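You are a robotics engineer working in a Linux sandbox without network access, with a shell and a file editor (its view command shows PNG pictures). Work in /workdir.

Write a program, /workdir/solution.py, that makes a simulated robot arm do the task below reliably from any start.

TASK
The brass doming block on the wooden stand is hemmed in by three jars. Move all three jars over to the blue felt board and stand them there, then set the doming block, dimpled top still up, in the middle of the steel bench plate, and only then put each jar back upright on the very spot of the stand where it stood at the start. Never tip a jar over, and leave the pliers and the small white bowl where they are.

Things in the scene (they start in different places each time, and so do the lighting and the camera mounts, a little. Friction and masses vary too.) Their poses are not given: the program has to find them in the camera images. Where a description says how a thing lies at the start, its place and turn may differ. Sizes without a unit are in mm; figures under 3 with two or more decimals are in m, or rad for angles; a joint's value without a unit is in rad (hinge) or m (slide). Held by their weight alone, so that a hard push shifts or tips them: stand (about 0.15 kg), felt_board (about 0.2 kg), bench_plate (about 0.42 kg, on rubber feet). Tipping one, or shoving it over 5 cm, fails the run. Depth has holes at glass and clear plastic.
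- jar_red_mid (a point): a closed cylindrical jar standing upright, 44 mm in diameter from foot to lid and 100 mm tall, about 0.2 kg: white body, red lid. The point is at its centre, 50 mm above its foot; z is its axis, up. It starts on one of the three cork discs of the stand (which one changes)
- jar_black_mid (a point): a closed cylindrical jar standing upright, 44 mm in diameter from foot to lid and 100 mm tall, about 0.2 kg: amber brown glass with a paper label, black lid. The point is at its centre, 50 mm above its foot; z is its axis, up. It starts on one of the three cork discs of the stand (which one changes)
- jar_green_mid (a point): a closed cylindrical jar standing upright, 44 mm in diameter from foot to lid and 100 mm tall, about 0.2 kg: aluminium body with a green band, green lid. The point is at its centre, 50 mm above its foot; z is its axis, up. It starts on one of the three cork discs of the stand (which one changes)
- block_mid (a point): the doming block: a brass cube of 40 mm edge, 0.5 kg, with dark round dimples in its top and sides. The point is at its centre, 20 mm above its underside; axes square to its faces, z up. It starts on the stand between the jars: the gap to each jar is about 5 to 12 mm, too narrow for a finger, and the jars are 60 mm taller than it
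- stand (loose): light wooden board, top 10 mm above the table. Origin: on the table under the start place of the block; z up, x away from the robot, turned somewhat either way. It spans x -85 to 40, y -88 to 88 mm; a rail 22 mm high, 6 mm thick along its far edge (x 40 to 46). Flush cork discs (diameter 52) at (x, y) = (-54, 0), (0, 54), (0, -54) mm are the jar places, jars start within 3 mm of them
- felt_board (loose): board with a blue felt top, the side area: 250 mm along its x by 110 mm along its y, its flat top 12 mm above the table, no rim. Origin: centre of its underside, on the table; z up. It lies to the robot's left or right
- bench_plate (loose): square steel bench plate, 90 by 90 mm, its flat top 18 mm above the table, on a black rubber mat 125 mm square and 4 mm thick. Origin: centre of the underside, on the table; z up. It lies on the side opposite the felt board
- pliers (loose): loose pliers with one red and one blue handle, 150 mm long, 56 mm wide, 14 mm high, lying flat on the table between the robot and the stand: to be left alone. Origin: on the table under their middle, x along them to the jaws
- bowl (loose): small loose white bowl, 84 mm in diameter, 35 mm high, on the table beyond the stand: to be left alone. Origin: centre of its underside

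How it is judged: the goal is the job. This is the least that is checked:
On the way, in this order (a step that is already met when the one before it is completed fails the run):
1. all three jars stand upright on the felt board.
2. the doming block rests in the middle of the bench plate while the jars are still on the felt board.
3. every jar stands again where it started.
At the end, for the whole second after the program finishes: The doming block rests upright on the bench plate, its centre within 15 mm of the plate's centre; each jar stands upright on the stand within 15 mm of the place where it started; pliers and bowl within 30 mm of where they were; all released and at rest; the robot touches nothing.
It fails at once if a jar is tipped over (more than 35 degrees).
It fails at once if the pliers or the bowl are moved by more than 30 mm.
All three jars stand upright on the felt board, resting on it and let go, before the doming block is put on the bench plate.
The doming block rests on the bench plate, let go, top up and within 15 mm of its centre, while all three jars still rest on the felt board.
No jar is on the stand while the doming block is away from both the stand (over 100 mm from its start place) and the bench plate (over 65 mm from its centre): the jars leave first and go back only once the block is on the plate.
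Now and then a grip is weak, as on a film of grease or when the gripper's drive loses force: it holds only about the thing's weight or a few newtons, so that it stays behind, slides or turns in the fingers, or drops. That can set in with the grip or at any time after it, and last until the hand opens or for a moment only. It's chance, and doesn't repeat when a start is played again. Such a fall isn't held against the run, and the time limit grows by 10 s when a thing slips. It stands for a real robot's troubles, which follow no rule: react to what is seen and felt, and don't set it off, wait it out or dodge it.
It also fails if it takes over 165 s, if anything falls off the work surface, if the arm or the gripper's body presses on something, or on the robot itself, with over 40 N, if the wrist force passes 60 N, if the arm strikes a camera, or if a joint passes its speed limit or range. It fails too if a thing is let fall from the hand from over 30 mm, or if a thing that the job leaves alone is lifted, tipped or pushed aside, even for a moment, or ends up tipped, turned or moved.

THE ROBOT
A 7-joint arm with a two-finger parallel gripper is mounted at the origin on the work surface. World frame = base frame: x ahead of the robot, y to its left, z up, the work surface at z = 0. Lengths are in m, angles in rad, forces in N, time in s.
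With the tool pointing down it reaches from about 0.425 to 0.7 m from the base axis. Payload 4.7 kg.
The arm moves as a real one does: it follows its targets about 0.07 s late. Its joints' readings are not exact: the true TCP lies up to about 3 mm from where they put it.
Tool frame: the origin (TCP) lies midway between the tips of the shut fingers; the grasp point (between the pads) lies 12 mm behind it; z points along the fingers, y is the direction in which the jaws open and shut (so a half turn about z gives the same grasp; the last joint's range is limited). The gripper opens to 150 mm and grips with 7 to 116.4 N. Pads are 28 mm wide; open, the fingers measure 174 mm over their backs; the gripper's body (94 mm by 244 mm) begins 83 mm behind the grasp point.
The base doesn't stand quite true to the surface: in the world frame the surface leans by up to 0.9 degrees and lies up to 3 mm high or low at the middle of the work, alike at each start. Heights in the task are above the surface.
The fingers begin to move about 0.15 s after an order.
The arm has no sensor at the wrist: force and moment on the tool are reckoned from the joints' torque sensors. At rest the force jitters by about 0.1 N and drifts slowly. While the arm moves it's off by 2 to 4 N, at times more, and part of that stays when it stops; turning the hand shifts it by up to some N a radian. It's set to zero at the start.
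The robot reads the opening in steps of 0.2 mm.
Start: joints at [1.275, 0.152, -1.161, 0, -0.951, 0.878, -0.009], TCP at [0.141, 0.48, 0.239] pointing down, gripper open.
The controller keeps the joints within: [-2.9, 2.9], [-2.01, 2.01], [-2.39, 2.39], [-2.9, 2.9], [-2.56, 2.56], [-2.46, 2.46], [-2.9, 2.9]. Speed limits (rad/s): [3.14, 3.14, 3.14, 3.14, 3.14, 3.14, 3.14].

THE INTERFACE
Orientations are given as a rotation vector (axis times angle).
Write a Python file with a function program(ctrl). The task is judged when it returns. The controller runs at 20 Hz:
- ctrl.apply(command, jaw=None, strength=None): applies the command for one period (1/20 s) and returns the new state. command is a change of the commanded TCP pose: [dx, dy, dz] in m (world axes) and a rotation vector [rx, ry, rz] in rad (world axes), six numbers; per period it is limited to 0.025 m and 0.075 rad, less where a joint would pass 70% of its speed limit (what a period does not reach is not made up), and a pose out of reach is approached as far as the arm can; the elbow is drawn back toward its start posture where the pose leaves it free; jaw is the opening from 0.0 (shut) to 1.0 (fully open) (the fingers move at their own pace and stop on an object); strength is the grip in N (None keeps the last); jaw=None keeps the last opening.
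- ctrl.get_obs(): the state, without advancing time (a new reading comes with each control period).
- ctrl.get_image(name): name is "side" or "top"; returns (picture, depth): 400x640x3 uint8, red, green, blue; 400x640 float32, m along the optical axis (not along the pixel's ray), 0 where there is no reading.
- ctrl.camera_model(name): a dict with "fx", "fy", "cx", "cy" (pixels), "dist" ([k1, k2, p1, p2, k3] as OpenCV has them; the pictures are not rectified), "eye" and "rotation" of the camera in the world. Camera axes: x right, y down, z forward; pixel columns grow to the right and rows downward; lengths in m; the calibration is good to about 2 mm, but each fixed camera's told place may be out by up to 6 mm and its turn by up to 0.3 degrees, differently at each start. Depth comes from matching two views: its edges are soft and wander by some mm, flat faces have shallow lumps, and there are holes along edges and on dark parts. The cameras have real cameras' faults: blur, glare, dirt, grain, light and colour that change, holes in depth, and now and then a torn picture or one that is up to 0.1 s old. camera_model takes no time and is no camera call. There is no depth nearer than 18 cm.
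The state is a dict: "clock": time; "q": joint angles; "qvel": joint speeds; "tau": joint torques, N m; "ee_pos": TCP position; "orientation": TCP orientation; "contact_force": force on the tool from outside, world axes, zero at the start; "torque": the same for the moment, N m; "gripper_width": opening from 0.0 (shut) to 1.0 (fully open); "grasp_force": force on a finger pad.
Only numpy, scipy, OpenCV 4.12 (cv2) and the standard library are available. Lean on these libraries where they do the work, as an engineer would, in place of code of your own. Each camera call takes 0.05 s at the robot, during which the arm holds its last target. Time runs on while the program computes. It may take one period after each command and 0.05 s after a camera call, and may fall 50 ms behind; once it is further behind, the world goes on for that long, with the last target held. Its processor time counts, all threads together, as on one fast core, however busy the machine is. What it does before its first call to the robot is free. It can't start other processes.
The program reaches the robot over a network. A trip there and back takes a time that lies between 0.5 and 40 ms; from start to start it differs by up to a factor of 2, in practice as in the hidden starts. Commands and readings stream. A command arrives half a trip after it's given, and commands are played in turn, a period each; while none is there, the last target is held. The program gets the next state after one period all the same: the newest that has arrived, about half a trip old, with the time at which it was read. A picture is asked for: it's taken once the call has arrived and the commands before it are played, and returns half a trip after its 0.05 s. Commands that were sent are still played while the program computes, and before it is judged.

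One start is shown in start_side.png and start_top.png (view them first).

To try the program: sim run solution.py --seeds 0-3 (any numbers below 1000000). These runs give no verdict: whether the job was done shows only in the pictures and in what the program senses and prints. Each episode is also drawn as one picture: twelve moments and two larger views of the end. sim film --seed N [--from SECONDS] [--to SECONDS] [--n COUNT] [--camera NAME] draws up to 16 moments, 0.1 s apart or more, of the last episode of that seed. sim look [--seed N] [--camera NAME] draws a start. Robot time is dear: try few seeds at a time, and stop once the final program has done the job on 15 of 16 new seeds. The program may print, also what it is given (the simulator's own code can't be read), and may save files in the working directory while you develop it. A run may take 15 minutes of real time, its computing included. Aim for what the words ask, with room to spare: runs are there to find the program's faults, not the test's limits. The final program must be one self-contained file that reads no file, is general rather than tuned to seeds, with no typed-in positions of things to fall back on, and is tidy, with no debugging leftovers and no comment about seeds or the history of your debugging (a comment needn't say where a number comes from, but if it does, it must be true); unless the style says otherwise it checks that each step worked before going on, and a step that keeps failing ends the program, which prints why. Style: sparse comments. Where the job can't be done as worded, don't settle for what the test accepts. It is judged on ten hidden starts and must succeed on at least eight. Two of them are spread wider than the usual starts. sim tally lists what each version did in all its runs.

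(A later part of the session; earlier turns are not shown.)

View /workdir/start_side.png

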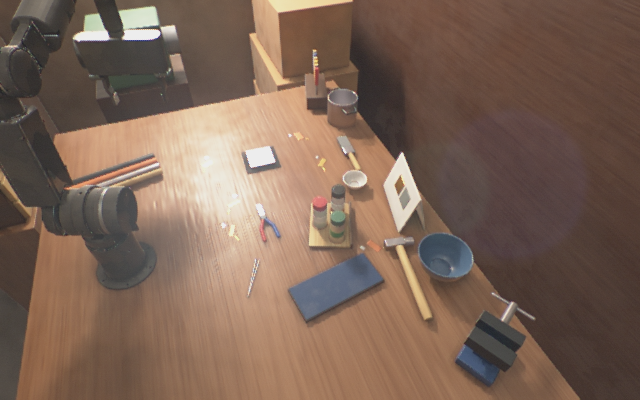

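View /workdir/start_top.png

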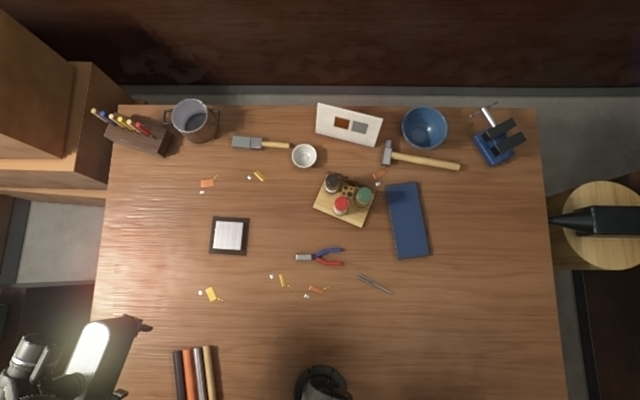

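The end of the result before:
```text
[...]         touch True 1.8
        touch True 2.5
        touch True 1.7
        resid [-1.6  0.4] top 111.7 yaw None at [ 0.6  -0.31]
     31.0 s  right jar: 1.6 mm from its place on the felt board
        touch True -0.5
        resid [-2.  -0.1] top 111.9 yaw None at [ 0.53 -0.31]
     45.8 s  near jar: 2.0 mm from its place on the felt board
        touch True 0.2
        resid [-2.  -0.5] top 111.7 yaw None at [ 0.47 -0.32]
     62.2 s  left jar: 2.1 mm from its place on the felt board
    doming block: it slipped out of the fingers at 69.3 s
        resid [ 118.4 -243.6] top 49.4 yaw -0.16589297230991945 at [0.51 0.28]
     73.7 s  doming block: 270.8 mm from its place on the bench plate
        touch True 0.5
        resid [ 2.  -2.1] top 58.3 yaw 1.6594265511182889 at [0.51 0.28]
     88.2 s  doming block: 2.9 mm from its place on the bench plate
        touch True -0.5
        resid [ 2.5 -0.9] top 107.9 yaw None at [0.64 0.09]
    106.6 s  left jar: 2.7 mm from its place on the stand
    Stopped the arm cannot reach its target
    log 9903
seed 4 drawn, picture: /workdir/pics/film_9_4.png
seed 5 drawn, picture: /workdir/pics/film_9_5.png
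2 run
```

```bash
cd /workdir; cat > lg.py <<'E'
import pickle,sys,numpy as np
np.set_printoptions(precision=1,suppress=True,linewidth=200)
d=pickle.load(open('data/r%s.pkl'%sys.argv[1],'rb'))
a,b=float(sys.argv[2]),float(sys.argv[3]);k=int(sys.argv[4]) if len(sys.argv)>4 else 1
p=np.array([.141,.48,.239])
for i,(c,j,o) in enumerate(d['rows']):
    p=p+c[:3]
    if a<=o['clock']<=b and i%k==0:print('%.2f'%o['clock'],c[:3]*1000,o['ee_pos']*1000,(o['ee_pos']-p)*1000,o['contact_force'],'w%.1f'%(o['gripper_width']*150),'g%.1f'%o['grasp_force'],np.array2string(o['q'],precision=2) if k>1 else '')
E
python3 lg.py 9901 41 44; echo; python3 lg.py 9903 67 70.2; echo; python3 lg.py 9903 109 112 2; echo;  python3 lg.py 9903 19.5 30 2
```

View /workdir/pics/film_9_5.png

```text
41.00 [0. 0. 0.] [590.2 308.  116.2] [-1.6  3.2 -0.9] [0.4 5.5 1.1] w43.5 g35.0 
41.05 [0. 0. 0.] [590.7 307.  116.4] [-1.1  2.2 -0.8] [-0.3  5.5  0.1] w43.5 g35.0 
41.10 [0. 0. 0.] [591.3 306.  116.5] [-0.5  1.2 -0.6] [-0.9  5.6 -0.3] w43.5 g35.0 
41.15 [ 0.6 -0.4  0.2] [591.8 305.  116.6] [-0.5  0.7 -0.8] [-1.2  6.4 -0.1] w43.5 g35.0 
41.20 [ 0.6 -0.4  0.2] [592.4 303.9 116.6] [-0.5  0.  -0.9] [-0.7  5.6 -0.1] w43.5 g35.0 
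41.25 [ 0.6 -0.4  0.2] [593.2 303.  116.8] [-0.3 -0.5 -0.9] [ 0.4  5.4 -0.2] w43.5 g35.0 
41.30 [0. 0. 0.] [594.1 302.  117. ] [ 0.6 -1.5 -0.7] [ 0.4  6.2 -0.6] w43.5 g35.0 
41.35 [0. 0. 0.] [595.  301.  117.2] [ 1.5 -2.4 -0.5] [0.7 6.  0.4] w43.5 g35.0 
41.40 [0. 0. 0.] [595.7 299.9 117.3] [ 2.2 -3.6 -0.4] [ 0.3  5.9 -0.1] w43.5 g35.0 
41.45 [0. 0. 0.] [596.2 298.6 117.2] [ 2.7 -4.9 -0.5] [ 0.2  5.7 -0.7] w43.5 g35.0 
41.50 [0. 0. 0.] [596.6 297.7 117.2] [ 3.1 -5.8 -0.5] [ 2.3  3.5 -0.5] w43.5 g35.0 
41.55 [-1.   2.1 -0. ] [596.1 298.7 117.2] [ 3.7 -6.9 -0.5] [1.2 6.1 0.2] w43.5 g35.0 
41.60 [-1.   2.1 -0. ] [595.7 299.6 117.3] [ 4.3 -8.  -0.4] [1.6 4.2 0.3] w43.5 g35.0 
41.65 [-1.   2.1 -0. ] [595.2 300.7 117.3] [ 4.8 -9.  -0.4] [2.7 1.5 0.7] w43.5 g35.0 
41.70 [0. 0. 0.] [593.9 303.2 117.2] [ 3.5 -6.5 -0.4] [ 1.9  2.8 -0.2] w43.5 g35.0 
41.75 [0. 0. 0.] [592.4 306.3 117.3] [ 2.  -3.4 -0.4] [2.4 3.8 0.6] w43.5 g35.0 
41.80 [0. 0. 0.] [591.  309.1 117.3] [ 0.6 -0.6 -0.4] [ 3.5  3.  -0.4] w43.5 g35.0 
41.85 [0. 0. 0.] [589.7 311.5 117.3] [-0.7  1.8 -0.4] [2.  3.8 1.1] w43.5 g35.0 
41.90 [0. 0. 0.] [588.6 313.7 117.2] [-1.8  4.  -0.4] [1.9 2.6 1.9] w43.5 g35.0 
41.95 [ 1.4 -2.7 -0. ] [588.  314.9 117.3] [-3.8  7.9 -0.3] [-1.   6.7  1.9] w43.5 g35.0 
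42.00 [ 1.4 -2.7 -0. ] [588.8 313.4 117.3] [-4.3  9.2 -0.3] [0.3 5.1 1.7] w43.5 g35.0 
42.05 [ 1.4 -2.7 -0. ] [589.9 311.3 117.3] [-4.6  9.8 -0.3] [-1.1  6.3  1.3] w43.5 g35.0 
42.10 [0. 0. 0.] [591.6 308.1 117.3] [-2.9  6.6 -0.3] [-0.   7.8  2.1] w43.5 g35.0 
42.15 [0. 0. 0.] [593.6 304.2 117.3] [-0.9  2.7 -0.3] [-0.3  5.9  0.5] w43.5 g35.0 
42.20 [0. 0. 0.] [595.5 300.3 117.3] [ 1.1 -1.2 -0.3] [1.6 6.1 2. ] w43.5 g35.0 
42.25 [0. 0. 0.] [597.5 296.3 117.3] [ 3.1 -5.2 -0.3] [0.9 7.8 2.1] w43.5 g35.0 
42.30 [0. 0. 0.] [599.3 292.6 117.2] [ 4.9 -8.9 -0.3] [2.7 4.  0.5] w43.5 g35.0 

67.00 [0. 0. 0.] [626.8  36.6  65.4] [ 0.3  1.  -0.7] [ 5.8 -2.4  3. ] w65.9 g0.0 
67.05 [ 0.3 -0.5  0.1] [626.7  36.6  65.5] [-0.   1.5 -0.8] [ 6.2 -2.8  3.3] w65.9 g0.0 
67.10 [ 0.3 -0.5  0.1] [626.6  36.6  65.4] [-0.5  2.  -1. ] [ 5.7 -2.4  3. ] w65.9 g0.0 
67.15 [ 0.3 -0.5  0.1] [626.7  36.   65.4] [-0.7  1.8 -1.1] [ 5.1 -2.2  3.2] w65.9 g0.0 
67.20 [0. 0. 0.] [626.8  35.1  65.5] [-0.6  0.9 -1.1] [ 4.2 -2.2  3. ] w65.9 g0.0 
67.25 [0. 0. 0.] [626.8  34.3  65.4] [-0.6  0.1 -1.1] [ 4.  -2.5  3.4] w65.9 g0.0 
67.30 [0. 0. 0.] [626.7  34.1  65. ] [-0.7 -0.1 -1.5] [ 5.  -1.9  2.8] w65.9 g0.0 
67.35 [0. 0. 0.] [626.6  34.   64.8] [-0.8 -0.1 -1.7] [ 5.1 -1.2  2.9] w65.9 g0.0 
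67.40 [0. 0. 0.] [626.6  33.9  64.9] [-0.8 -0.2 -1.7] [ 5.1 -1.6  3. ] w65.9 g0.0 
67.45 [ 0.   0.  -0.5] [626.6  33.8  64.8] [-0.7 -0.3 -1.2] [ 5.4 -1.5  3.1] w65.9 g0.0 
67.50 [ 0.   0.  -1.4] [626.6  33.8  64.8] [-0.8 -0.3  0.1] [ 5.2 -1.2  3.1] w65.9 g0.0 
67.55 [ 0.   0.  -2.3] [627.1  33.8  64.5] [-0.3 -0.3  2.1] [ 4.9 -1.2  4. ] w65.9 g0.0 
67.60 [ 0.  0. -3.] [627.9  33.8  64. ] [ 0.6 -0.3  4.6] [ 4.8 -1.5  4.5] w65.9 g0.0 
67.65 [ 0.   0.  -3.5] [629.   33.9  62.9] [ 1.6 -0.3  7. ] [ 5.2 -2.   5.3] w65.9 g0.0 
67.70 [ 0.   0.  -3.9] [628.9  33.9  60.3] [ 1.5 -0.3  8.3] [ 5.  -2.   5.2] w65.9 g0.0 
67.75 [ 0.  0. -4.] [628.2  33.9  56.1] [ 0.9 -0.3  8. ] [ 4.1 -1.7  3.7] w65.9 g0.0 
67.80 [ 0.   0.  -3.9] [627.8  33.8  51.4] [ 0.4 -0.3  7.3] [ 4.7 -2.1  4.2] w65.9 g0.0 
67.85 [ 0.   0.  -3.5] [627.6  33.8  47.1] [ 0.2 -0.3  6.4] [ 5.3 -1.9  5.4] w65.9 g0.0 
67.90 [ 0.  0. -3.] [627.6  33.8  43. ] [ 0.2 -0.3  5.3] [ 5.6 -1.1  4.3] w65.9 g0.0 
67.95 [ 0.   0.  -2.3] [627.5  33.8  39.4] [ 0.1 -0.3  4. ] [ 5.2 -2.   4.8] w65.9 g0.0 
68.00 [ 0.   0.  -1.4] [627.3  33.8  36.4] [-0.  -0.3  2.4] [ 5.1 -2.1  4.1] w65.9 g0.0 
68.05 [ 0.   0.  -0.5] [627.3  33.8  34.3] [-0.1 -0.3  0.7] [ 5.  -2.5  3.3] w65.9 g0.0 
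68.10 [0. 0. 0.] [627.3  33.8  33.1] [-0.1 -0.3 -0.4] [ 4.7 -2.1  2.6] w65.9 g0.0 
68.15 [0. 0. 0.] [627.4  33.8  32.8] [ 0.1 -0.4 -0.7] [ 5.  -2.2  3.1] w65.9 g0.0 
68.20 [0. 0. 0.] [627.8  33.8  33.1] [ 0.4 -0.3 -0.5] [ 5.2 -2.1  3.5] w65.9 g0.0 
68.25 [0. 0. 0.] [628.   33.9  33.1] [ 0.6 -0.3 -0.5] [ 4.9 -2.3  3.2] w65.9 g0.0 
68.30 [0. 0. 0.] [627.8  33.8  32.9] [ 0.4 -0.3 -0.6] [ 4.6 -2.3  3.8] w65.9 g0.0 
68.35 [0. 0. 0.] [627.9  33.8  33. ] [ 0.5 -0.3 -0.5] [ 4.8 -2.5  3.8] w64.5 g0.0 
68.40 [0. 0. 0.] [628.   33.8  33.1] [ 0.6 -0.3 -0.4] [ 4.4 -2.8  4.2] w57.1 g0.0 
68.45 [0. 0. 0.] [627.8  33.8  32.9] [ 0.4 -0.3 -0.6] [ 3.9 -2.6  3.8] w47.3 g0.0 
68.50 [0. 0. 0.] [627.7  33.7  33. ] [ 0.3 -0.4 -0.6] [ 3.  -4.8  0.9] w40.0 g59.4 
68.55 [0. 0. 0.] [627.7  34.1  33. ] [ 0.3 -0.  -0.6] [3.1 0.3 2.9] w40.0 g59.4 
68.60 [0. 0. 0.] [627.7  33.9  32.9] [ 0.3 -0.2 -0.6] [ 2.8 -1.2  2.5] w40.0 g59.4 
68.65 [0. 0. 0.] [627.7  33.9  33. ] [ 0.3 -0.2 -0.6] [ 2.9 -1.7  2.7] w40.0 g59.4 
68.70 [0.  0.  0.4] [627.7  33.8  33. ] [ 0.3 -0.3 -1. ] [ 2.6 -1.5  2.5] w39.8 g34.0 
68.75 [0.  0.  1.2] [627.7  33.8  32.9] [ 0.3 -0.3 -2.2] [ 2.5 -2.   3. ] w40.0 g19.1 
68.80 [0. 0. 2.] [627.7  33.8  33. ] [ 0.3 -0.3 -4.2] [ 2.7 -1.4  3.1] w40.0 g17.8 
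68.85 [0.  0.  2.6] [627.7  33.8  33. ] [ 0.3 -0.3 -6.8] [ 2.7 -1.9  3.3] w40.0 g17.7 
68.90 [0.  0.  3.1] [627.7  33.8  33. ] [ 0.3 -0.3 -9.9] [ 3.8 -1.5  3.3] w40.0 g17.6 
68.95 [0.  0.  3.5] [626.6  33.8  33.3] [ -0.8  -0.3 -13.1] [ 5.7 -0.8  0.1] w40.0 g17.6 
69.00 [0.  0.  3.7] [624.2  33.7  35.1] [ -3.2  -0.4 -15. ] [ 5.3 -1.  -2.3] w40.0 g17.6 
69.05 [0.  0.  3.7] [623.5  33.7  39.3] [ -3.9  -0.4 -14.6] [ 2.7 -0.8 -1. ] w40.0 g17.6 
69.10 [0.  0.  3.5] [624.3  33.6  44.7] [ -3.1  -0.5 -12.7] [ 4.8 -1.5 -0.3] w39.8 g17.6 
69.15 [0.  0.  3.1] [625.4  33.5  50.1] [ -2.   -0.6 -10.4] [ 5.6 -3.8 -0.3] w39.8 g17.6 
69.20 [0.  0.  2.6] [626.1  33.1  55.1] [-1.3 -1.  -8. ] [ 4.9 -4.4 -0.1] w32.6 g0.0 
69.25 [0. 0. 0.] [626.3  33.5  59.9] [-1.1 -0.6 -3.3] [ 4.2 -1.1  1.3] w12.9 g0.0 
69.30 [0. 0. 0.] [627.2  34.1  62.5] [-0.1 -0.  -0.6] [ 4.4 -0.5  3.1] w4.5 g0.0 
69.35 [0.  0.  1.1] [628.   34.4  63. ] [ 0.7  0.3 -1.3] [ 4.  -1.9  2.7] w1.6 g0.0 
69.40 [0. 0. 3.] [628.2  34.4  62.5] [ 0.8  0.3 -4.8] [ 4.8 -2.6  1. ] w0.6 g0.0 
69.45 [0.  0.  3.7] [627.9  34.2  63.1] [ 0.5  0.1 -7.9] [ 5.2 -2.8 -1.1] w0.4 g0.0 
69.50 [0. 0. 3.] [627.3  34.   66. ] [-0.1 -0.2 -8. ] [ 4.8 -3.3 -0.9] w0.4 g0.0 
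69.55 [0.  0.  1.1] [627.5  33.7  70.3] [ 0.1 -0.5 -4.8] [ 4.6 -3.   0.2] w0.4 g0.0 
69.60 [0. 0. 0.] [628.6  33.7  74.2] [ 1.2 -0.4 -1. ] [ 5.3 -3.7  1.6] w0.4 g0.0 
69.65 [0. 0. 0.] [629.5  34.   75.9] [ 2.1 -0.2  0.8] [ 5.5 -1.2  2.1] w0.4 g0.0 
69.70 [0. 0. 0.] [629.5  33.9  75.6] [ 2.1 -0.3  0.5] [ 5.9 -0.8  1.7] w0.4 g0.0 
69.75 [0. 0. 0.] [628.5  33.7  75.1] [ 1.1 -0.4  0. ] [ 5.  -1.2  0.7] w2.0 g0.0 
69.80 [0. 0. 0.] [628.1  33.8  75.6] [ 0.7 -0.4  0.5] [ 5.1 -0.7  1.9] w9.4 g0.0 
69.85 [0. 0. 0.] [628.3  33.8  75.7] [ 0.9 -0.3  0.5] [ 5.5 -1.4  2.6] w19.2 g0.0 
69.90 [0. 0. 0.] [628.1  33.7  75.3] [ 0.7 -0.4  0.2] [ 5.3 -2.2  2.4] w29.6 g0.0 
69.95 [0. 0. 0.] [628.2  33.8  75.5] [ 0.8 -0.4  0.4] [ 4.7 -1.9  2.2] w40.4 g0.0 
70.00 [0. 0. 0.] [628.4  33.8  75.7] [ 1.  -0.3  0.6] [ 4.7 -1.7  2.7] w51.4 g0.0 
70.05 [0. 0. 0.] [628.2  33.7  75.4] [ 0.8 -0.4  0.3] [ 4.3 -2.1  2.4] w60.6 g0.0 
70.10 [0. 0. 0.] [628.1  33.8  75.4] [ 0.8 -0.4  0.3] [ 4.5 -2.   1.5] w64.1 g0.0 
70.15 [0.  0.  1.1] [628.4  33.8  75.6] [ 1.  -0.4 -0.6] [ 4.7 -1.2  3. ] w65.3 g0.0 
70.20 [0.  0.  3.4] [628.2  33.7  75.5] [ 0.8 -0.4 -4.1] [ 4.7 -1.2  2.8] w65.7 g0.0 

109.03 [0. 0. 0.] [ 530.8 -315.4  128.3] [-0.4 -3.1 -0.2] [ 5.1 -2.2  3. ] w70.0 g0.0 [-0.54  0.49 -1.02  0.   -0.79  0.84 -0.15]
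109.13 [ 0.3  1.  -0. ] [ 530.1 -316.   128.1] [-1.7 -5.7 -0.4] [ 6.  -2.4  3.2] w70.0 g0.0 [-0.55  0.49 -1.02  0.   -0.79  0.84 -0.15]
109.23 [0. 0. 0.] [ 530.4 -314.   127.2] [-1.6 -4.6 -1.2] [ 5.4 -3.7  3.6] w70.0 g0.0 [-0.54  0.49 -1.02 -0.   -0.79  0.84 -0.15]
109.33 [0. 0. 0.] [ 532.2 -310.5  126.9] [ 0.2 -1.1 -1.5] [ 5.1 -3.8  3.4] w70.0 g0.0 [-0.54  0.49 -1.02 -0.   -0.79  0.84 -0.15]
109.43 [0. 0. 0.] [ 533.7 -308.5  126.9] [ 1.7  0.9 -1.5] [ 5.  -4.6  3.2] w70.0 g0.0 [-0.53  0.49 -1.02 -0.   -0.79  0.84 -0.15]
109.53 [-0.6 -1.1  0.4] [ 534.3 -307.5  126.9] [ 3.6  4.1 -2.3] [ 4.  -4.3  3.3] w70.0 g0.0 [-0.53  0.49 -1.02 -0.   -0.79  0.84 -0.15]
109.63 [0. 0. 0.] [ 534.2 -307.7  126.9] [ 4.   4.9 -2.7] [ 4.6 -4.2  3.3] w70.0 g0.0 [-0.53  0.49 -1.02 -0.   -0.79  0.84 -0.15]
109.73 [0. 0. 0.] [ 533.4 -309.2  126.9] [ 3.2  3.5 -2.7] [ 5.1 -2.8  3.3] w70.0 g0.0 [-0.53  0.49 -1.02 -0.   -0.79  0.84 -0.15]
109.83 [0. 0. 0.] [ 532.4 -311.   127.3] [ 2.2  1.7 -2.3] [ 5.3 -3.   1.9] w70.0 g0.0 [-0.54  0.49 -1.02 -0.   -0.79  0.84 -0.15]
109.93 [-0.2 -0.4  0.3] [ 531.2 -313.   128.1] [ 1.5  0.4 -2. ] [ 6.6 -2.9  1.3] w70.0 g0.0 [-0.54  0.48 -1.02 -0.   -0.79  0.84 -0.15]
110.03 [0. 0. 0.] [ 529.9 -314.5  128.7] [ 0.4 -0.7 -1.7] [ 6.4 -1.1  2. ] w70.0 g0.0 [-0.54  0.48 -1.02 -0.   -0.79  0.84 -0.15]
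110.13 [0. 0. 0.] [ 528.9 -316.1  129.1] [-0.7 -2.3 -1.3] [ 6.3 -1.3  3.2] w70.0 g0.0 [-0.55  0.48 -1.02 -0.   -0.79  0.84 -0.15]
110.23 [0. 0. 0.] [ 527.8 -317.5  129.1] [-1.7 -3.8 -1.3] [ 5.5 -2.4  2.3] w70.0 g0.0 [-0.55  0.48 -1.02 -0.   -0.79  0.84 -0.15]

19.51 [ 5.1 19.4  0.2] [ 586.6 -230.2  154.8] [ -6.6 -34.4   2.9] [ 5.2 -5.9  2.4] w62.0 g0.0 [-0.38  0.52 -0.92  0.   -0.79  0.91  0.1 ]
19.61 [ 3.9 20.5  0.2] [ 597.1 -191.4  155.3] [ -4.5 -36.2   2.9] [ 6.3 -5.4  3.2] w69.0 g0.0 [-0.32  0.51 -0.93  0.   -0.79  0.9   0.14]
19.71 [ 2.5 19.9  0.2] [ 605.5 -150.2  155.8] [ -1.9 -35.2   3. ] [ 6.8 -4.5  3.4] w69.8 g0.0 [-0.25  0.5  -0.95  0.   -0.8   0.9   0.19]
19.81 [ 1.1 17.8  0.2] [ 610.9 -109.1  156.4] [  0.7 -30.9   3.1] [ 5.7 -4.7  1.8] w70.0 g0.0 [-0.18  0.49 -0.96  0.   -0.8   0.89  0.24]
19.91 [ 0.1 14.2  0.2] [613.8 -69.  156.8] [  2.9 -21.3   3.3] [ 7.1 -4.6  2.1] w70.0 g0.0 [-0.12  0.48 -0.97  0.   -0.8   0.89  0.29]
20.01 [-0.3  9.6  0.1] [614.1 -35.7 157.3] [ 3.7 -9.5  3.5] [ 6.9 -1.2  2.2] w70.0 g0.0 [-0.07  0.47 -0.98  0.   -0.81  0.88  0.32]
20.11 [-0.2  4.2  0. ] [613.3 -16.1 157.5] [ 3.4 -1.2  3.6] [ 6.6 -1.   3.2] w70.0 g0.0 [-0.03  0.47 -0.98  0.   -0.81  0.88  0.34]
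20.21 [ 0.   0.  -1.1] [612.2  -8.1 156.7] [2.4 5.5 3.8] [ 5.5 -2.3  3.9] w70.0 g0.0 [-0.02  0.46 -0.99  0.   -0.81  0.88  0.36]
20.31 [ 0.   0.  -4.5] [611.6  -9.2 153.7] [1.7 4.3 8.5] [ 4.8 -2.7  5.4] w70.0 g0.0 [-0.02  0.46 -0.99  0.   -0.81  0.87  0.36]
20.41 [ 0.   0.  -5.4] [609.6 -10.8 145. ] [-0.3  2.8 10.4] [ 5.7 -2.8  4.5] w70.0 g0.0 [-0.03  0.46 -1.01  0.   -0.81  0.86  0.36]
20.51 [ 0.  0. -3.] [608.7 -12.5 135.1] [-1.2  1.1  8.1] [ 5.9 -2.2  3.5] w70.0 g0.0 [-0.03  0.46 -1.04  0.   -0.8   0.84  0.36]
20.61 [0. 0. 0.] [609.3 -14.3 129. ] [-0.6 -0.8  3.1] [ 5.8 -2.7  3.7] w70.0 g0.0 [-0.03  0.46 -1.05  0.   -0.8   0.83  0.36]
20.71 [0. 0. 0.] [609.8 -16.3 127.5] [-0.1 -2.7  1.6] [ 4.8 -3.3  4.6] w70.0 g0.0 [-0.03  0.46 -1.05  0.   -0.8   0.83  0.36]
20.81 [0. 0. 0.] [610.1 -18.3 127. ] [ 0.3 -4.7  1.1] [ 4.3 -1.9  3.5] w70.0 g0.0 [-0.04  0.47 -1.05  0.   -0.8   0.83  0.36]
20.91 [ 0.   1.1 -0.5] [610.  -19.7 126.2] [ 0.1 -8.3  1.3] [ 4.9 -4.3  5. ] w70.0 g0.0 [-0.04  0.47 -1.05  0.   -0.8   0.83  0.36]
21.01 [0. 0. 0.] [610.3 -15.5 124.9] [ 0.4 -5.3  0.6] [ 5.2 -4.3  3.8] w70.0 g0.0 [-0.03  0.47 -1.05  0.   -0.8   0.83  0.36]
21.11 [0. 0. 0.] [610.7 -12.  124.4] [ 0.8 -1.7  0. ] [ 6.3 -4.   3.1] w70.0 g0.0 [-0.03  0.47 -1.05  0.   -0.8   0.83  0.36]
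21.21 [0. 0. 0.] [610.7 -10.  124.3] [ 0.8  0.2 -0.1] [ 6.6 -5.2  3.7] w70.0 g0.0 [-0.02  0.47 -1.05  0.   -0.8   0.83  0.36]
21.31 [-0.2 -1.4  0.3] [610.3  -9.6 123.8] [ 0.8  3.4 -1.2] [ 7.1 -4.4  3.9] w70.0 g0.0 [-0.02  0.47 -1.05  0.   -0.8   0.83  0.36]
21.41 [0. 0. 0.] [610.2 -10.2 123.6] [ 0.8  4.1 -1.6] [ 6.8 -2.8  4.3] w70.0 g0.0 [-0.02  0.47 -1.05  0.   -0.8   0.83  0.36]
21.51 [0. 0. 0.] [610.1 -12.5 123.6] [ 0.7  1.9 -1.7] [ 7.1 -2.   3.5] w70.0 g0.0 [-0.03  0.47 -1.05 -0.   -0.8   0.83  0.36]
21.61 [0. 0. 0.] [610.  -14.6 123.5] [ 0.6 -0.2 -1.7] [ 6.6 -1.9  3.5] w70.0 g0.0 [-0.03  0.47 -1.05 -0.   -0.8   0.83  0.36]
21.71 [ 0.1 -0.   0.5] [610.  -15.8 123.6] [ 0.5 -1.4 -2.7] [ 6.3 -2.3  3. ] w70.0 g0.0 [-0.03  0.47 -1.05 -0.   -0.8   0.83  0.36]
21.81 [0. 0. 0.] [610.  -15.7 123.6] [ 0.4 -1.3 -3.3] [ 6.  -1.7  2.5] w70.0 g0.0 [-0.03  0.47 -1.05 -0.   -0.8   0.83  0.36]
21.91 [0. 0. 0.] [609.9 -15.7 123.6] [ 0.4 -1.3 -3.3] [ 6.  -1.2  2.2] w70.0 g0.0 [-0.03  0.47 -1.05 -0.   -0.8   0.83  0.36]
22.01 [0. 0. 0.] [610.2 -15.8 124.5] [ 0.7 -1.4 -2.4] [ 6.5 -2.5  2.4] w70.0 g0.0 [-0.03  0.47 -1.05 -0.   -0.8   0.83  0.36]
22.11 [ 0.   0.  -1.4] [610.3 -15.8 125.1] [ 0.8 -1.4  0.2] [ 5.7 -2.3  2.3] w70.0 g0.0 [-0.03  0.47 -1.05 -0.   -0.8   0.83  0.36]
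22.21 [ 0.  0. -3.] [610.2 -15.7 124.3] [ 0.7 -1.3  4.6] [ 5.9 -2.   3.3] w70.0 g0.0 [-0.03  0.47 -1.05 -0.   -0.8   0.82  0.36]
22.31 [ 0.   0.  -3.9] [608.9 -15.7 119. ] [-0.6 -1.3  6.7] [ 5.7 -1.7  4.6] w70.0 g0.0 [-0.03  0.47 -1.07 -0.   -0.8   0.81  0.36]
22.41 [ 0.   0.  -3.9] [609.1 -15.8 113.1] [-0.4 -1.4  8.6] [ 6.1 -2.7  5. ] w70.0 g0.0 [-0.03  0.47 -1.08 -0.   -0.79  0.8   0.36]
22.51 [ 0.  0. -3.] [610.1 -15.7 106.5] [ 0.6 -1.3  8.5] [ 4.7 -2.   5.3] w70.0 g0.0 [-0.03  0.47 -1.09 -0.   -0.79  0.79  0.36]
22.61 [ 0.   0.  -1.4] [609.6 -15.7  98.9] [ 0.1 -1.3  4.6] [ 4.  -1.7  3.9] w70.0 g0.0 [-0.03  0.47 -1.1  -0.   -0.78  0.78  0.36]
22.71 [0. 0. 0.] [609.5 -15.8  94.7] [ 0.  -1.4  0.9] [ 5.9 -2.2  2.9] w70.0 g0.0 [-0.03  0.48 -1.11 -0.   -0.78  0.77  0.36]
22.81 [0. 0. 0.] [609.9 -15.8  94.1] [ 0.4 -1.4  0.2] [ 5.7 -1.5  4.3] w70.0 g0.0 [-0.03  0.48 -1.11 -0.   -0.78  0.77  0.36]
22.91 [0. 0. 0.] [609.9 -15.7  93.8] [ 0.4 -1.3 -0.1] [ 5.4 -2.   3.9] w70.0 g0.0 [-0.03  0.48 -1.11 -0.   -0.78  0.77  0.36]
23.01 [0. 0. 0.] [609.9 -15.7  93.5] [ 0.4 -1.3 -0.3] [ 5.4 -2.   3.9] w61.0 g0.0 [-0.03  0.48 -1.11 -0.   -0.78  0.77  0.36]
23.11 [0. 0. 0.] [609.9 -15.8  93.4] [ 0.4 -1.4 -0.4] [ 5.3 -4.1  3.4] w43.5 g35.0 [-0.03  0.48 -1.11 -0.   -0.78  0.77  0.36]
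23.21 [0. 0. 0.] [609.9 -15.8  93.4] [ 0.3 -1.3 -0.5] [ 5.3 -2.7  4. ] w43.5 g35.0 [-0.03  0.48 -1.11 -0.   -0.78  0.77  0.36]
23.31 [0.  0.  0.5] [609.9 -15.7  93.4] [ 0.4 -1.3 -0.9] [ 5.  -2.6  4.6] w43.5 g35.0 [-0.03  0.48 -1.11 -0.   -0.78  0.77  0.36]
23.41 [0.  0.  2.2] [609.9 -15.6  93.4] [ 0.4 -1.2 -4.6] [ 5.  -3.2  4.9] w43.5 g35.0 [-0.03  0.48 -1.11 -0.   -0.78  0.77  0.36]
23.51 [0.  0.  3.4] [609.5 -15.3  93.5] [ -0.1  -0.9 -10.7] [ 6.  -2.8  0.7] w43.5 g35.0 [-0.03  0.48 -1.11 -0.   -0.78  0.77  0.36]
23.61 [0.  0.  3.6] [607.2 -15.   98.1] [ -2.3  -0.6 -13.4] [ 4.6 -3.1 -2.1] w43.5 g35.0 [-0.03  0.48 -1.1  -0.   -0.78  0.79  0.36]
23.71 [0.  0.  2.9] [607.9 -14.8 106.1] [ -1.6  -0.4 -11.7] [ 4.1 -3.5 -0.8] w43.5 g35.0 [-0.03  0.48 -1.08 -0.   -0.79  0.8   0.36]
23.81 [0.  0.  1.4] [609.3 -14.6 114.7] [-0.2 -0.2 -6.7] [ 4.9 -5.  -0.1] w43.5 g35.0 [-0.03  0.47 -1.07  0.   -0.79  0.81  0.36]
23.91 [0. 0. 0.] [610.1 -14.6 119.6] [ 0.5 -0.2 -2.3] [ 5.7 -2.8  0.6] w43.5 g35.0 [-0.03  0.47 -1.06  0.   -0.79  0.82  0.36]
24.01 [-0.2 -0.2  0. ] [609.8 -14.7 120.5] [ 0.5 -0.  -1.4] [ 5.  -3.1 -0.9] w43.5 g35.0 [-0.03  0.47 -1.06  0.   -0.79  0.82  0.36]
24.11 [-1.1 -1.1  0. ] [609.5 -14.7 121. ] [ 1.9  1.8 -0.9] [ 4.8 -3.6 -1.4] w43.5 g35.0 [-0.03  0.47 -1.06  0.   -0.8   0.82  0.36]
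24.21 [-1.9 -2.   0. ] [609.4 -14.8 124.3] [5.2 5.2 2.4] [ 5.4 -2.7  0.8] w43.5 g35.0 [-0.03  0.46 -1.06  0.   -0.8   0.82  0.36]
24.31 [-2.6 -3.   0. ] [608.  -16.4 125.5] [8.7 9.1 3.6] [ 7.1 -2.2  0.4] w43.5 g35.0 [-0.03  0.45 -1.07  0.   -0.8   0.81  0.35]
24.41 [-3.  -4.1  0. ] [600.9 -19.4 123.7] [ 7.4 13.7  1.7] [5.5 0.4 0.5] w43.5 g35.0 [-0.04  0.44 -1.09  0.   -0.81  0.8   0.35]
24.51 [-2.6 -5.5  0. ] [594.4 -29.9 122.9] [ 6.5 13.5  0.9] [ 4.8 -1.4  1.5] w43.5 g35.0 [-0.06  0.42 -1.11  0.   -0.81  0.79  0.33]
24.61 [-0.6 -7.   0. ] [588.2 -43.1 122.6] [ 2.7 13.6  0.5] [ 5.7 -1.4  0.7] w43.5 g35.0 [-0.08  0.41 -1.13  0.   -0.81  0.79  0.32]
24.71 [ 1.7 -7.6  0. ] [583.1 -57.4 122.4] [-4.9 14.2  0.3] [4.  0.2 1.3] w43.5 g35.0 [-0.11  0.41 -1.13  0.   -0.82  0.79  0.3 ]
24.81 [ 2.7 -8.1  0. ] [583.9 -73.4 121.4] [-9.1 14.2 -0.8] [ 5.3 -2.3  1.6] w43.5 g35.0 [-0.13  0.41 -1.13  0.   -0.82  0.79  0.28]
24.91 [ 2.1 -8.8  0. ] [590. -90. 121.] [-7.7 14.9 -1.3] [ 4.8 -0.2 -0.7] w43.5 g35.0 [-0.16  0.44 -1.1   0.   -0.81  0.8   0.26]
25.01 [ 0.3 -9.4  0. ] [ 597.7 -108.   121.4] [-1.3 15.5 -1. ] [ 5.1 -0.5  2.1] w43.5 g35.0 [-0.19  0.46 -1.07  0.   -0.8   0.81  0.24]
25.11 [ 0.  -9.6  0. ] [ 601.3 -127.2  121.8] [ 2.2 15.5 -0.7] [ 7.  -1.8  2. ] w43.5 g35.0 [-0.22  0.47 -1.05  0.   -0.79  0.81  0.22]
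25.21 [ 0.  -9.7  0. ] [ 600.  -146.3  121.7] [ 0.9 15.8 -0.9] [ 5.  -1.8  0.4] w43.5 g35.0 [-0.25  0.49 -1.04  0.   -0.79  0.83  0.2 ]
25.31 [ 0.  -9.6  0. ] [ 600.  -165.8  121.8] [ 1.  15.6 -1. ] [ 4.9 -0.9  0.6] w43.5 g35.0 [-0.28  0.5  -1.02  0.   -0.79  0.84  0.18]
25.41 [ 0.  -9.4  0. ] [ 599.8 -185.3  121.9] [ 0.7 15.1 -0.9] [ 4.5 -2.6  1.7] w43.5 g35.0 [-0.31  0.52 -1.    0.   -0.78  0.85  0.16]
25.51 [ 0. -9.  0.] [ 599.4 -204.8  122.1] [ 0.3 13.9 -0.8] [ 5.5 -2.2  1.6] w43.5 g35.0 [-0.34  0.53 -0.97  0.   -0.77  0.86  0.14]
25.61 [ 0.  -8.5  0. ] [ 598.8 -224.2  122.2] [-0.3 11.7 -0.8] [ 5.1 -0.6  1.6] w43.5 g35.0 [-0.37  0.55 -0.95  0.   -0.77  0.87  0.12]
25.71 [ 0.  -7.8  0. ] [ 597.8 -243.5  122.3] [-1.3  8.4 -0.7] [ 6.3 -1.3  0.6] w43.5 g35.0 [-0.39  0.57 -0.92  0.   -0.76  0.89  0.1 ]
25.81 [-0. -7.  0.] [ 597.1 -260.2  122.4] [-1.9  6.1 -0.8] [ 3.5 -4.1  0.8] w43.5 g35.0 [-0.42  0.59 -0.9  -0.   -0.75  0.9   0.09]
25.91 [-0.  -6.1  0. ] [ 598.7 -270.6  122.4] [-0.4  8.2 -0.8] [6.9 1.9 0.2] w43.5 g35.0 [-0.43  0.61 -0.87  0.   -0.75  0.91  0.08]
26.01 [-0. -5.  0.] [ 599.  -282.2  122.5] [-0.1  7.3 -0.7] [ 6.7 -2.2 -1. ] w43.5 g35.0 [-0.45  0.62 -0.85  0.   -0.74  0.92  0.06]
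26.11 [-0.1 -3.9  0. ] [ 599.4 -291.8  122.6] [ 0.4  6.1 -0.7] [ 5.7 -2.5  0.3] w43.5 g35.0 [-0.46  0.64 -0.83  0.   -0.73  0.94  0.06]
26.21 [-0.1 -2.8  0. ] [ 599.6 -299.6  122.7] [ 0.8  4.4 -0.7] [ 5.6 -1.8  0.8] w43.5 g35.0 [-0.47  0.65 -0.82  0.   -0.73  0.94  0.05]
26.31 [-0.1 -1.5  0. ] [ 599.4 -305.1  122.7] [ 0.7  2.7 -0.6] [ 4.8 -1.9  0.3] w43.5 g35.0 [-0.48  0.66 -0.81  0.   -0.73  0.95  0.04]
26.41 [-0.  -0.3  0. ] [ 599.3 -308.3  122.8] [ 0.6  0.6 -0.6] [ 6.7 -1.3  1.5] w43.5 g35.0 [-0.48  0.66 -0.8   0.   -0.72  0.95  0.04]
26.51 [0. 0. 0.] [ 599.2 -309.2  122.8] [ 0.6 -0.2 -0.5] [ 6.3 -1.   0.9] w43.5 g35.0 [-0.48  0.66 -0.8   0.   -0.72  0.96  0.04]
26.61 [0. 0. 0.] [ 599.2 -309.1  122.9] [ 0.6 -0.1 -0.5] [ 6.6 -0.6  1.1] w43.5 g35.0 [-0.48  0.66 -0.8   0.   -0.72  0.96  0.04]
26.71 [ 0.   0.  -0.8] [ 599.3 -309.1  122.9] [ 0.7 -0.2  0.4] [ 6.2 -0.5  0.9] w43.5 g35.0 [-0.48  0.66 -0.8   0.   -0.72  0.96  0.04]
26.81 [ 0.   0.  -0.8] [ 599.5 -309.3  123. ] [ 0.8 -0.3  2. ] [ 5.3 -0.4  0.9] w43.5 g35.0 [-0.48  0.66 -0.8   0.   -0.72  0.96  0.04]
26.91 [ 0.   0.  -0.8] [ 599.9 -309.4  123.1] [ 1.2 -0.5  3.7] [5.  0.2 1. ] w43.5 g35.0 [-0.48  0.66 -0.8   0.   -0.72  0.96  0.04]
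27.01 [ 0.   0.  -0.8] [ 601.2 -310.2  122.7] [ 2.6 -1.2  5. ] [ 5.3 -1.5  1.4] w43.5 g35.0 [-0.48  0.66 -0.8   0.   -0.72  0.95  0.04]
27.11 [ 0.   0.  -0.8] [ 600.6 -309.9  119.9] [ 2.  -0.9  3.8] [ 6.9 -2.7  2.2] w43.5 g35.0 [-0.48  0.66 -0.81  0.   -0.72  0.95  0.04]
27.21 [ 0.   0.  -0.8] [ 599.8 -309.4  116.9] [ 1.1 -0.4  2.3] [ 5.8 -3.   1.7] w43.5 g35.0 [-0.48  0.66 -0.81  0.   -0.72  0.94  0.04]
27.31 [ 0.   0.  -0.8] [ 599.6 -309.4  114.6] [ 1.  -0.4  1.6] [ 4.5 -3.7  2.5] w43.5 g35.0 [-0.48  0.66 -0.82  0.   -0.72  0.94  0.04]
27.41 [ 0.   0.  -0.8] [ 599.5 -309.3  112.7] [ 0.8 -0.3  1.3] [ 4.2 -3.2  2.7] w43.5 g35.0 [-0.48  0.66 -0.82  0.   -0.72  0.94  0.04]
27.51 [ 0.   0.  -0.8] [ 599.3 -309.3  110.9] [ 0.6 -0.4  1.1] [ 5.2 -3.2  2.9] w43.5 g35.0 [-0.48  0.66 -0.82  0.   -0.72  0.94  0.04]
27.61 [ 0.   0.  -0.8] [ 599.1 -309.5  109.1] [ 0.4 -0.6  1. ] [ 5.5 -3.1  2.2] w43.5 g35.0 [-0.48  0.66 -0.83  0.   -0.72  0.93  0.04]
27.71 [ 0.   0.  -0.8] [ 599.1 -309.5  107.5] [ 0.4 -0.5  0.9] [ 5.1 -3.   2.4] w43.5 g35.0 [-0.48  0.66 -0.83  0.   -0.72  0.93  0.04]
27.81 [ 0.   0.  -0.8] [ 599.1 -309.5  105.8] [ 0.4 -0.5  0.9] [ 5.4 -3.1  1.9] w43.5 g35.0 [-0.48  0.66 -0.83  0.   -0.72  0.93  0.04]
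27.91 [ 0.   0.  -0.8] [ 599.1 -309.5  104.3] [ 0.4 -0.5  0.9] [ 5.  -3.9  1.9] w43.5 g35.0 [-0.48  0.67 -0.84  0.   -0.71  0.92  0.04]
28.01 [ 0.   0.  -0.8] [ 599.  -309.5  102.6] [ 0.4 -0.5  0.9] [ 5.7 -3.1  2.6] w43.5 g35.0 [-0.48  0.67 -0.84  0.   -0.71  0.92  0.04]
28.11 [ 0.   0.  -0.8] [ 599.1 -309.5  101. ] [ 0.4 -0.5  0.9] [ 5.3 -3.4  2.5] w43.5 g35.0 [-0.48  0.67 -0.84  0.   -0.71  0.92  0.04]
28.21 [ 0.   0.  -0.8] [ 599.  -309.5   99.4] [ 0.4 -0.5  0.9] [ 5.1 -3.4  1.1] w43.5 g35.0 [-0.48  0.67 -0.85  0.   -0.71  0.92  0.04]
28.31 [ 0.   0.  -0.8] [ 599.1 -309.5   97.8] [ 0.4 -0.5  0.9] [ 5.8 -2.9  1.3] w43.5 g35.0 [-0.48  0.67 -0.85  0.   -0.71  0.91  0.04]
28.41 [ 0.   0.  -0.8] [ 599.1 -309.5   97.5] [ 0.4 -0.5  2.2] [ 5.5 -2.4  9. ] w43.5 g35.0 [-0.48  0.67 -0.85  0.   -0.71  0.91  0.04]
28.51 [0. 0. 0.] [ 599.1 -309.5   97.5] [ 0.4 -0.5 -1.6] [ 5.5 -2.6 10.9] w43.5 g35.0 [-0.48  0.67 -0.85  0.   -0.71  0.91  0.04]
28.61 [0. 0. 0.] [ 599.1 -309.5   97.5] [ 0.4 -0.5 -1.6] [ 5.4 -2.4 11. ] w43.5 g35.0 [-0.48  0.67 -0.85  0.   -0.71  0.91  0.04]
28.71 [0. 0. 0.] [ 598.7 -309.3   96. ] [ 0.  -0.3 -3.1] [ 5.7 -3.3  2.2] w52.4 g0.0 [-0.48  0.67 -0.85  0.   -0.71  0.91  0.04]
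28.81 [0. 0. 0.] [ 599.2 -309.6   97.3] [ 0.5 -0.6 -1.8] [ 5.3 -4.   4.3] w67.1 g0.0 [-0.48  0.67 -0.85  0.   -0.71  0.91  0.04]
28.91 [0.  0.  3.4] [ 599.1 -309.6   96.1] [ 0.5 -0.6 -7.6] [ 5.1 -3.4  1.8] w69.6 g0.0 [-0.48  0.67 -0.85  0.   -0.71  0.91  0.04]
29.01 [0.  0.  6.9] [ 597.5 -308.7  100.2] [ -1.1   0.3 -15.6] [ 5.6 -3.3 -0.6] w70.0 g0.0 [-0.48  0.67 -0.84  0.   -0.71  0.92  0.04]
29.11 [0.  0.  8.2] [ 597.8 -308.8  112.6] [ -0.8   0.1 -19.2] [ 5.4 -2.4  1.5] w70.0 g0.0 [-0.48  0.67 -0.82  0.   -0.72  0.95  0.04]
29.21 [0.  0.  6.9] [ 598.9 -309.5  128.4] [  0.3  -0.5 -18.1] [ 6.4 -2.4  1.8] w70.0 g0.0 [-0.48  0.67 -0.78  0.   -0.72  0.98  0.04]
29.31 [0.  0.  3.4] [ 599.6 -309.8  143.2] [  1.   -0.8 -12. ] [ 5.3 -2.2  2.5] w70.0 g0.0 [-0.48  0.67 -0.75  0.   -0.72  1.    0.04]
29.41 [-0.8 -0.6  0.1] [ 599.8 -309.9  152.6] [ 2.  -0.3 -3.8] [ 4.8 -4.2  2.5] w70.0 g0.0 [-0.48  0.66 -0.73  0.   -0.73  1.02  0.04]
29.51 [-4.  -3.   0.2] [ 598.7 -309.5  154.6] [ 7.3  4.9 -2.2] [ 5.5 -3.6 -0.6] w70.0 g0.0 [-0.48  0.66 -0.73  0.   -0.73  1.02  0.04]
29.61 [-7.2 -5.2  0.4] [ 595.3 -309.7  159.1] [16.8 14.   1.5] [ 6.5 -2.7  2.3] w70.0 g0.0 [-0.49  0.65 -0.74  0.   -0.73  1.02  0.04]
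29.71 [-10.2  -6.8   0.6] [ 581.5 -319.8  159.8] [21.9 16.8  1.1] [ 7.  -2.6  3.5] w70.0 g0.0 [-0.51  0.62 -0.78  0.   -0.74  1.    0.03]
29.81 [-12.9  -7.8   0.8] [ 560.1 -335.8  160.6] [25.  16.   0.4] [ 7.3 -2.8  2.3] w70.0 g0.0 [-0.55  0.59 -0.82  0.   -0.76  0.98  0.03]
29.91 [-15.2  -8.1   0.9] [ 535.5 -351.   162.6] [29.8 17.   0.6] [ 7.2 -3.4  3.2] w70.0 g0.0 [-0.59  0.55 -0.87  0.   -0.77  0.95  0.03]
```

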